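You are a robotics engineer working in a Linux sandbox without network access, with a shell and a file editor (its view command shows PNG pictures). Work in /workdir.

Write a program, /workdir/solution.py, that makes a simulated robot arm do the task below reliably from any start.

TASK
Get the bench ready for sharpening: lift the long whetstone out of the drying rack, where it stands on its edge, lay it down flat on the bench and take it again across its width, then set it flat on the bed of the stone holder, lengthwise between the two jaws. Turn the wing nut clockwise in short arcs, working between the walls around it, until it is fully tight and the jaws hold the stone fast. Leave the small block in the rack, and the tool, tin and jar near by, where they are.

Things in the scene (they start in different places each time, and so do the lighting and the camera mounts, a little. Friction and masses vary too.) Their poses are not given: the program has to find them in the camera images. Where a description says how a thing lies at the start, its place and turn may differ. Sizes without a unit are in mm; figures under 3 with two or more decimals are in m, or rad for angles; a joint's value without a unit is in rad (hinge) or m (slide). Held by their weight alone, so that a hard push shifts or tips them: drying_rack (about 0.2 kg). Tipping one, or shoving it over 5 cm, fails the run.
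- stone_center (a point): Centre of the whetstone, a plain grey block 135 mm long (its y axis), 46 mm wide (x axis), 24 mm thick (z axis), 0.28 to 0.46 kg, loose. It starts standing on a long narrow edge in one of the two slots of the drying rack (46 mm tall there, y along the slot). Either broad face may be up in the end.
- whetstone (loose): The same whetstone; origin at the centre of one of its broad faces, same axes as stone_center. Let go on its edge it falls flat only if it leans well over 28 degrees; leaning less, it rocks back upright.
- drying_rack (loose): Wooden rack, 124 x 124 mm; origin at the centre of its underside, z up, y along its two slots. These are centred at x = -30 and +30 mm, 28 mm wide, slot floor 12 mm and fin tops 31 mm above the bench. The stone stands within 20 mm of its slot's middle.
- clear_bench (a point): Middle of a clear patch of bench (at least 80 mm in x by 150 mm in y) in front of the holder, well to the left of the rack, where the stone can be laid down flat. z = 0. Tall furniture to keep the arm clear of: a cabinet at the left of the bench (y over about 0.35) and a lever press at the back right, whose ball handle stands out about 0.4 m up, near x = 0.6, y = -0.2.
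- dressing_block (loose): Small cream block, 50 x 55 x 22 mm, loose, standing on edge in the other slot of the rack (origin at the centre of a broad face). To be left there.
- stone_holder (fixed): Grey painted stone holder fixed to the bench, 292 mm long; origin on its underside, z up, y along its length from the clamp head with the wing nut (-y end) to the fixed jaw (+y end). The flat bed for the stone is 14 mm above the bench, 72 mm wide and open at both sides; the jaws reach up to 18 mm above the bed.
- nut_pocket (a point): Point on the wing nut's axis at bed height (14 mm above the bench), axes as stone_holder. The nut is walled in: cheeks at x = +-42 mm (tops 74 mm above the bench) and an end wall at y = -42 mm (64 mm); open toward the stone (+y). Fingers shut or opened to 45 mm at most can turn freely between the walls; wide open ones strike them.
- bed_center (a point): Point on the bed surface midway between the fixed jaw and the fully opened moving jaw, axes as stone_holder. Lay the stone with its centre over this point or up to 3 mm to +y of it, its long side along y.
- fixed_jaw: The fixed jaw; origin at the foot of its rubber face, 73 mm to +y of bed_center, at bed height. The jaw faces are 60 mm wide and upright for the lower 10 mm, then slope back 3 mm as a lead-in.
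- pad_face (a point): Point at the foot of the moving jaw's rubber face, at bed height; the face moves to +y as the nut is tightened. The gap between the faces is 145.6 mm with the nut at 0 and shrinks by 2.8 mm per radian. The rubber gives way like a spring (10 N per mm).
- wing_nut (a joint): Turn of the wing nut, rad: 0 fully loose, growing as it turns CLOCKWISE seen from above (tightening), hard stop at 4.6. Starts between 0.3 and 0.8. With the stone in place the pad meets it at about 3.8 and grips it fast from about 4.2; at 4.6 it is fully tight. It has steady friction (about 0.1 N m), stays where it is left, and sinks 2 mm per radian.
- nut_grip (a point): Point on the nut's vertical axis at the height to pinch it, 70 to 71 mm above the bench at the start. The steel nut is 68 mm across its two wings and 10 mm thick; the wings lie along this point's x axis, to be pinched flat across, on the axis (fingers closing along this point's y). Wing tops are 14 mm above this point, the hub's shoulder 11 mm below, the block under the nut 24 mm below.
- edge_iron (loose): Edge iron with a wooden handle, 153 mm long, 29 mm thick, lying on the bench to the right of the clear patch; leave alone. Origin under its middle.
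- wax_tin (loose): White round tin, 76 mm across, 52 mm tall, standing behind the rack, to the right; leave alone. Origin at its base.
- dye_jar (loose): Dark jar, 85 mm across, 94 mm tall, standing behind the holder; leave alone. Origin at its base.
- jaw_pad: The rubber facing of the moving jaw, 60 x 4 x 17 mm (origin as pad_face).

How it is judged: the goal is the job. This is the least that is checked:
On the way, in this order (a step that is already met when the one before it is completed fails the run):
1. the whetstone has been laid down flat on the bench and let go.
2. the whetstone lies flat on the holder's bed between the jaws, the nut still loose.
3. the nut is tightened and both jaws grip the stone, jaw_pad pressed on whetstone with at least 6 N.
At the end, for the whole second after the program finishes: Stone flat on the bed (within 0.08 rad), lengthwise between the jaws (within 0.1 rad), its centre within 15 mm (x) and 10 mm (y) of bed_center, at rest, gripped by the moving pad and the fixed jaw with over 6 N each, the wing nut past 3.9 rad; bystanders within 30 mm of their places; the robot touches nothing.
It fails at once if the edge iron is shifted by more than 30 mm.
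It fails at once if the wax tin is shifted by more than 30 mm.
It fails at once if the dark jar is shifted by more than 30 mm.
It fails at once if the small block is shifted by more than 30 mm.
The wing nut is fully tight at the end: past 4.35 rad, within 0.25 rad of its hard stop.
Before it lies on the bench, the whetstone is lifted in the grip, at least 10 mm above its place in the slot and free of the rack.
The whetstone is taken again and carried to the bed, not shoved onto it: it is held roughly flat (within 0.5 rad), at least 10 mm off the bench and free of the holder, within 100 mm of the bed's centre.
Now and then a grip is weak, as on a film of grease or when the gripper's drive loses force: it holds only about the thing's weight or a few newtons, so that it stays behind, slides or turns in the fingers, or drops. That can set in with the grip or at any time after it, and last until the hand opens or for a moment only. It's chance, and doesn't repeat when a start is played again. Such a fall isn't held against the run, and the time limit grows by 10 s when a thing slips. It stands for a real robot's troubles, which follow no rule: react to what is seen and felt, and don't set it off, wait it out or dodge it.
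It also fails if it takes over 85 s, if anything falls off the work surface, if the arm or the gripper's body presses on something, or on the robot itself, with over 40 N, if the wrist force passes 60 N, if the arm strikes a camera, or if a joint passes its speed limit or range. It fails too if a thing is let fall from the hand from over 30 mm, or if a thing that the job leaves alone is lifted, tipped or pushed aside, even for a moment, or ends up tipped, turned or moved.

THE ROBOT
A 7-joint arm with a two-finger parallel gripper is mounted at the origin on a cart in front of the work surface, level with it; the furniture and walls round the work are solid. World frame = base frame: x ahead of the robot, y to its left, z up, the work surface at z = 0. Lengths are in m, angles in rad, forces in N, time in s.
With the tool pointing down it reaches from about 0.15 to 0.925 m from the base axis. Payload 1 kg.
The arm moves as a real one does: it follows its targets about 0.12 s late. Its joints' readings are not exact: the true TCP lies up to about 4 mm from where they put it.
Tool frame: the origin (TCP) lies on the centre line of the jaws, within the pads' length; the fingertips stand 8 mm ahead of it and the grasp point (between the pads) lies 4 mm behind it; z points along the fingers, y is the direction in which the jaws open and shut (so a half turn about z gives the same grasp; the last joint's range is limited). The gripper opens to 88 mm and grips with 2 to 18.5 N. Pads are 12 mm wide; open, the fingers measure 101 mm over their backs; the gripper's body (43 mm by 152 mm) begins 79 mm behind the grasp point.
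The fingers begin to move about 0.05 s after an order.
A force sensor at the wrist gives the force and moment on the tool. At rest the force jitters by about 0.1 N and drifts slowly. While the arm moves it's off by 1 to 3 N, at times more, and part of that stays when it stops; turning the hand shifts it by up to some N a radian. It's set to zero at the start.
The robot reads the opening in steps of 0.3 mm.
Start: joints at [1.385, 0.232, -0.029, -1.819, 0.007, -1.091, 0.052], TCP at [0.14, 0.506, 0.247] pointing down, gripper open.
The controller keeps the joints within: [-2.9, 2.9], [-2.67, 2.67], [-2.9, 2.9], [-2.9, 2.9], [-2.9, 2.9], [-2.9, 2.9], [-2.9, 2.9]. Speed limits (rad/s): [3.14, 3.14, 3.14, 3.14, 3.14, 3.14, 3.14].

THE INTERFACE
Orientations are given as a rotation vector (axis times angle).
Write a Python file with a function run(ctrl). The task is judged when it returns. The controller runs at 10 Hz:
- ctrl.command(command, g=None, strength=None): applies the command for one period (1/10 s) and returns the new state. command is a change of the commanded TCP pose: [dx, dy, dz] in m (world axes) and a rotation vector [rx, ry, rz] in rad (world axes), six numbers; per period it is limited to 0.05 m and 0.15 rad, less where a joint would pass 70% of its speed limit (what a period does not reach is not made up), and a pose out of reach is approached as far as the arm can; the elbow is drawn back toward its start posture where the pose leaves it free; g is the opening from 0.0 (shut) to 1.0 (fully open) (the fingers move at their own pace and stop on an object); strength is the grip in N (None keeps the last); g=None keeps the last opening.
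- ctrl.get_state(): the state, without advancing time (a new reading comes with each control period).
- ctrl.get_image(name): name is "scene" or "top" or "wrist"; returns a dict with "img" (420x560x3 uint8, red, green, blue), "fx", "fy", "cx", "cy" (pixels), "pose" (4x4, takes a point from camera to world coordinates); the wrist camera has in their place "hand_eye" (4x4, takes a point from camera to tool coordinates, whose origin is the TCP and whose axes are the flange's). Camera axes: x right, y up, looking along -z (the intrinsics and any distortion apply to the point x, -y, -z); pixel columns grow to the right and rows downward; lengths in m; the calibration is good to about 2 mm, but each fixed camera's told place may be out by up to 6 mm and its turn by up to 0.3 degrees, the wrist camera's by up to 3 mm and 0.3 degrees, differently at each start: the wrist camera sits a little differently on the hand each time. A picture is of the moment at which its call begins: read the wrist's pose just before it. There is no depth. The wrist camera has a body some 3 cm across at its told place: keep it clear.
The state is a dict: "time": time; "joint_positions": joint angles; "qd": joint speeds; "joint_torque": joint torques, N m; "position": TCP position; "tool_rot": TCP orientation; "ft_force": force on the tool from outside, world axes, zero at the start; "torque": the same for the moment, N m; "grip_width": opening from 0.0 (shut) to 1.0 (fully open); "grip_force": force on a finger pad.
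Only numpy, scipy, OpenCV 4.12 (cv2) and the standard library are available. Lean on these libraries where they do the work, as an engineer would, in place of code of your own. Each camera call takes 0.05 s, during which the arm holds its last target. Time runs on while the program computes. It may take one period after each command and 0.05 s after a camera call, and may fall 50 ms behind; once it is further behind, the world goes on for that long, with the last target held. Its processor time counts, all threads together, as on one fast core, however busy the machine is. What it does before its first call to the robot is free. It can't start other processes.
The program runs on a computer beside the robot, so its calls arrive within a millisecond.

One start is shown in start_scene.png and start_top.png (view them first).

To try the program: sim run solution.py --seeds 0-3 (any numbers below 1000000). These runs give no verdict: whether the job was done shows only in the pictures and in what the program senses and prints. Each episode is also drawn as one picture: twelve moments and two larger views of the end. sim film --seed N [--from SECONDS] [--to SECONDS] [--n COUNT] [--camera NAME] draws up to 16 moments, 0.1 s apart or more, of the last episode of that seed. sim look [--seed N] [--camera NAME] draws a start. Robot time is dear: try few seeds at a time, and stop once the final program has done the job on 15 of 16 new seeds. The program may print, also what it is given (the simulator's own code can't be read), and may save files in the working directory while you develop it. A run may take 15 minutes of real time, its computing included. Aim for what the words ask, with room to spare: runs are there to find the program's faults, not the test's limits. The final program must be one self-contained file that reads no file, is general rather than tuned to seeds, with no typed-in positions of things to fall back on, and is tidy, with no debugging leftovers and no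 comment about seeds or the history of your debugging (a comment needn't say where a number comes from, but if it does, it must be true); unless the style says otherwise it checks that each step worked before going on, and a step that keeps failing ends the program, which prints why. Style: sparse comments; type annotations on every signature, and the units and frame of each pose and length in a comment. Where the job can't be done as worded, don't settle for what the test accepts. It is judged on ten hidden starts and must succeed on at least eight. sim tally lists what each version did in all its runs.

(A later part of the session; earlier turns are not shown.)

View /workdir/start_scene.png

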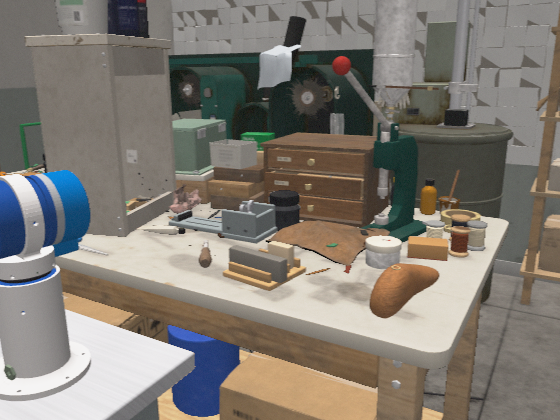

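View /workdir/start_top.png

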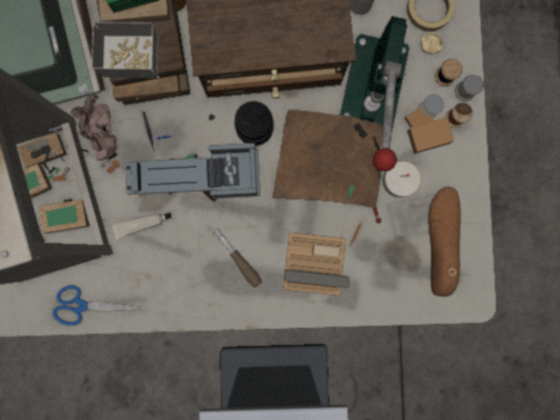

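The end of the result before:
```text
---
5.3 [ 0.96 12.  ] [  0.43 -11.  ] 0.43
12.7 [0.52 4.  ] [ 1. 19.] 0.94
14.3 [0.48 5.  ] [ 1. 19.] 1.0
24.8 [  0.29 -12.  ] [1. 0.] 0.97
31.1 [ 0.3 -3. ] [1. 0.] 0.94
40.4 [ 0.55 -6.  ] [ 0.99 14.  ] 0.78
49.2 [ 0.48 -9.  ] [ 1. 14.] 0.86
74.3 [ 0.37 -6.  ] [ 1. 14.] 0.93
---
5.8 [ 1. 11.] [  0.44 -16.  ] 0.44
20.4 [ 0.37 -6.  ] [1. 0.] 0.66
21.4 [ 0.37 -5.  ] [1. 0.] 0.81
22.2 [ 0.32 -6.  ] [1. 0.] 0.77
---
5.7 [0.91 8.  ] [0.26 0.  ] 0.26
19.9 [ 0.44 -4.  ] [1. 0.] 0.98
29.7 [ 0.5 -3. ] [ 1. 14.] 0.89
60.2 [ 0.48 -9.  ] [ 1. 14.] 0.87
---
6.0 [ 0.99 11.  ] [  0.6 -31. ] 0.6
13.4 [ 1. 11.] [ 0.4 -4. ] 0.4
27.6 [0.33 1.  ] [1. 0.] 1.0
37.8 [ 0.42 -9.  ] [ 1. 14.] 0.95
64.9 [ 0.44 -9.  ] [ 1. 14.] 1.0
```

```bash
cd /workdir; sim run solution.py --seeds 100-103
```

```text
seed 100: ran (56.93 s, 0.68 s of it while the program computed)
  peaks (forces smoothed over 0.04 s; joint_speed as a share of its limit): {'wrist_N': 7.48, 'joint_speed': 0.47}
  printed:
     19.3 s: the stone lies flat on the bench
     29.6 s: the stone lies between the jaws
     30.9 s: the nut is at 0.38 rad
     41.2 s: the nut is at 2.70 rad
     53.6 s: the nut is at 4.60 rad
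     55.6 s: done: the stone is clamped at x = 0.0 mm, y = 5.1 mm from the bed's centre
seed 101: ran (58.03 s, 0.78 s of it while the program computed)
  peaks (forces smoothed over 0.04 s; joint_speed as a share of its limit): {'wrist_N': 8.27, 'joint_speed': 0.46}
  printed:
     20.0 s: the stone lies flat on the bench
     30.3 s: the stone lies between the jaws
     32.5 s: the nut is at 0.73 rad
     43.4 s: the nut is at 3.04 rad
     54.7 s: the nut is at 4.60 rad
     56.7 s: done: the stone is clamped at x = 0.6 mm, y = 6.2 mm from the bed's centre
seed 102: ran (59.41 s, 0.86 s of it while the program computed)
  peaks (forces smoothed over 0.04 s; joint_speed as a share of its limit): {'wrist_N': 7.47, 'joint_speed': 0.47}
  printed:
     21.3 s: the stone lies flat on the bench
     31.3 s: the stone lies between the jaws
     33.4 s: the nut is at 0.55 rad
     44.7 s: the nut is at 2.87 rad
     56.1 s: the nut is at 4.60 rad
     58.1 s: done: the stone is clamped at x = -0.2 mm, y = 5.7 mm from the bed's centre
seed 103: ran (57.53 s, 0.57 s of it while the program computed)
  peaks (forces smoothed over 0.04 s; joint_speed as a share of its limit): {'wrist_N': 6.46, 'joint_speed': 0.47}
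  printed:
     20.2 s: the stone lies flat on the bench
     30.1 s: the stone lies between the jaws
     31.8 s: the nut is at 0.31 rad
     43.1 s: the nut is at 3.05 rad
     54.3 s: the nut is at 4.60 rad
     56.2 s: done: the stone is clamped at x = 0.2 mm, y = 6.2 mm from the bed's centre
seed 100 drawn, picture: /workdir/pics/film_21_100.png
seed 101 drawn, picture: /workdir/pics/film_21_101.png
seed 102 drawn, picture: /workdir/pics/film_21_102.png
seed 103 drawn, picture: /workdir/pics/film_21_103.png
4 run
```

```bash
cd /workdir; sim film --seed 101 --from 15.4 --to 18.4 --n 12 --camera wrist; sim film --seed 101 --from 0 --to 58 --n 2 --camera top
```

View /workdir/pics/film_21_101.png

```text
picture: /workdir/pics/part_3_101.png
picture: /workdir/pics/part_4_101.png
```

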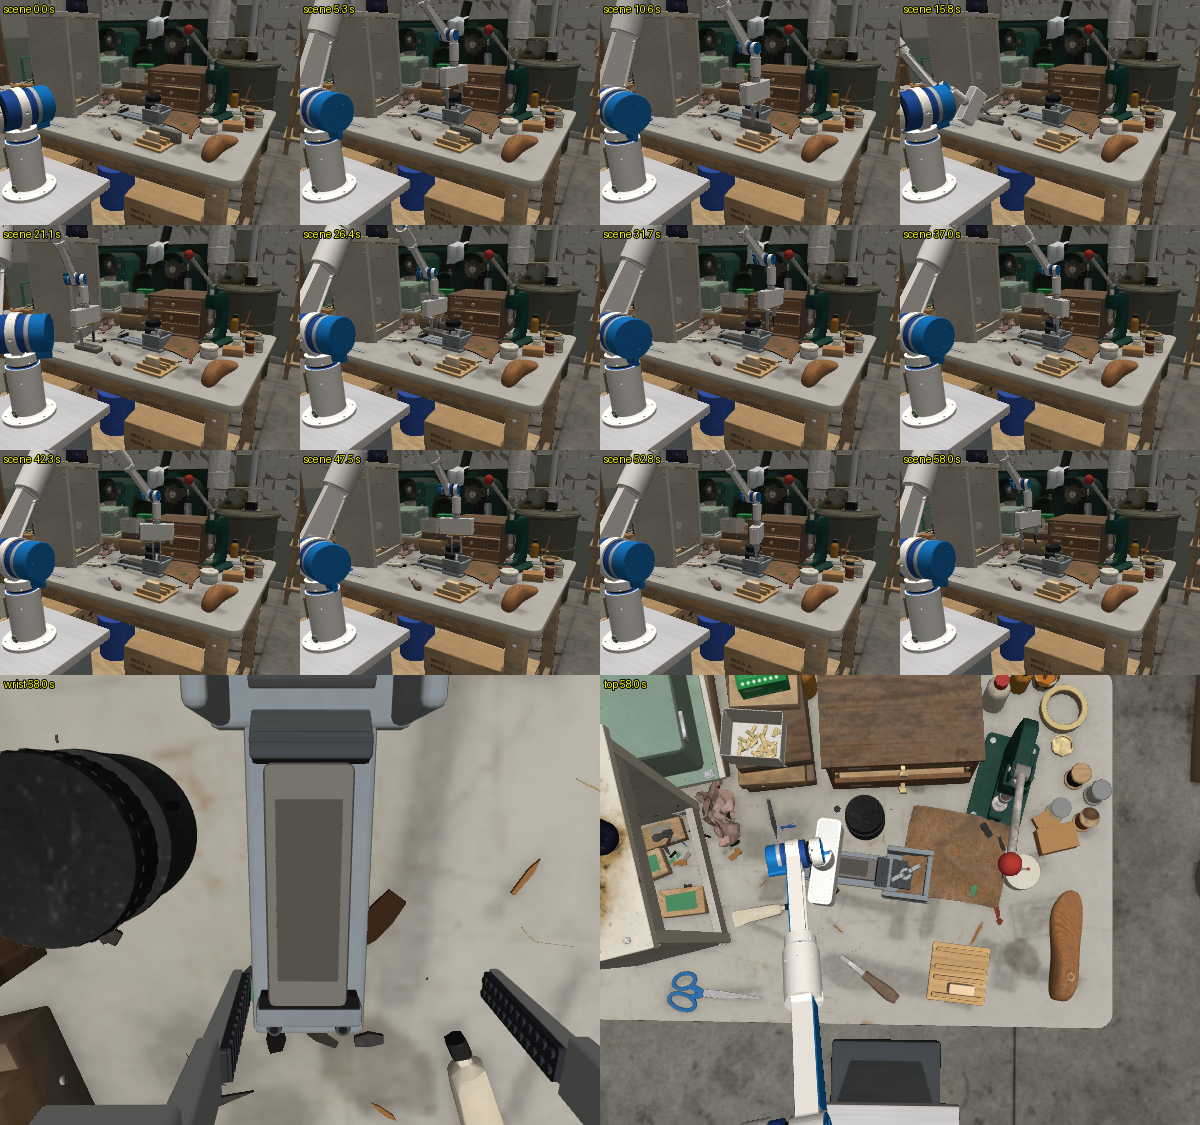

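View /workdir/pics/part_3_101.png

View /workdir/pics/part_4_101.png

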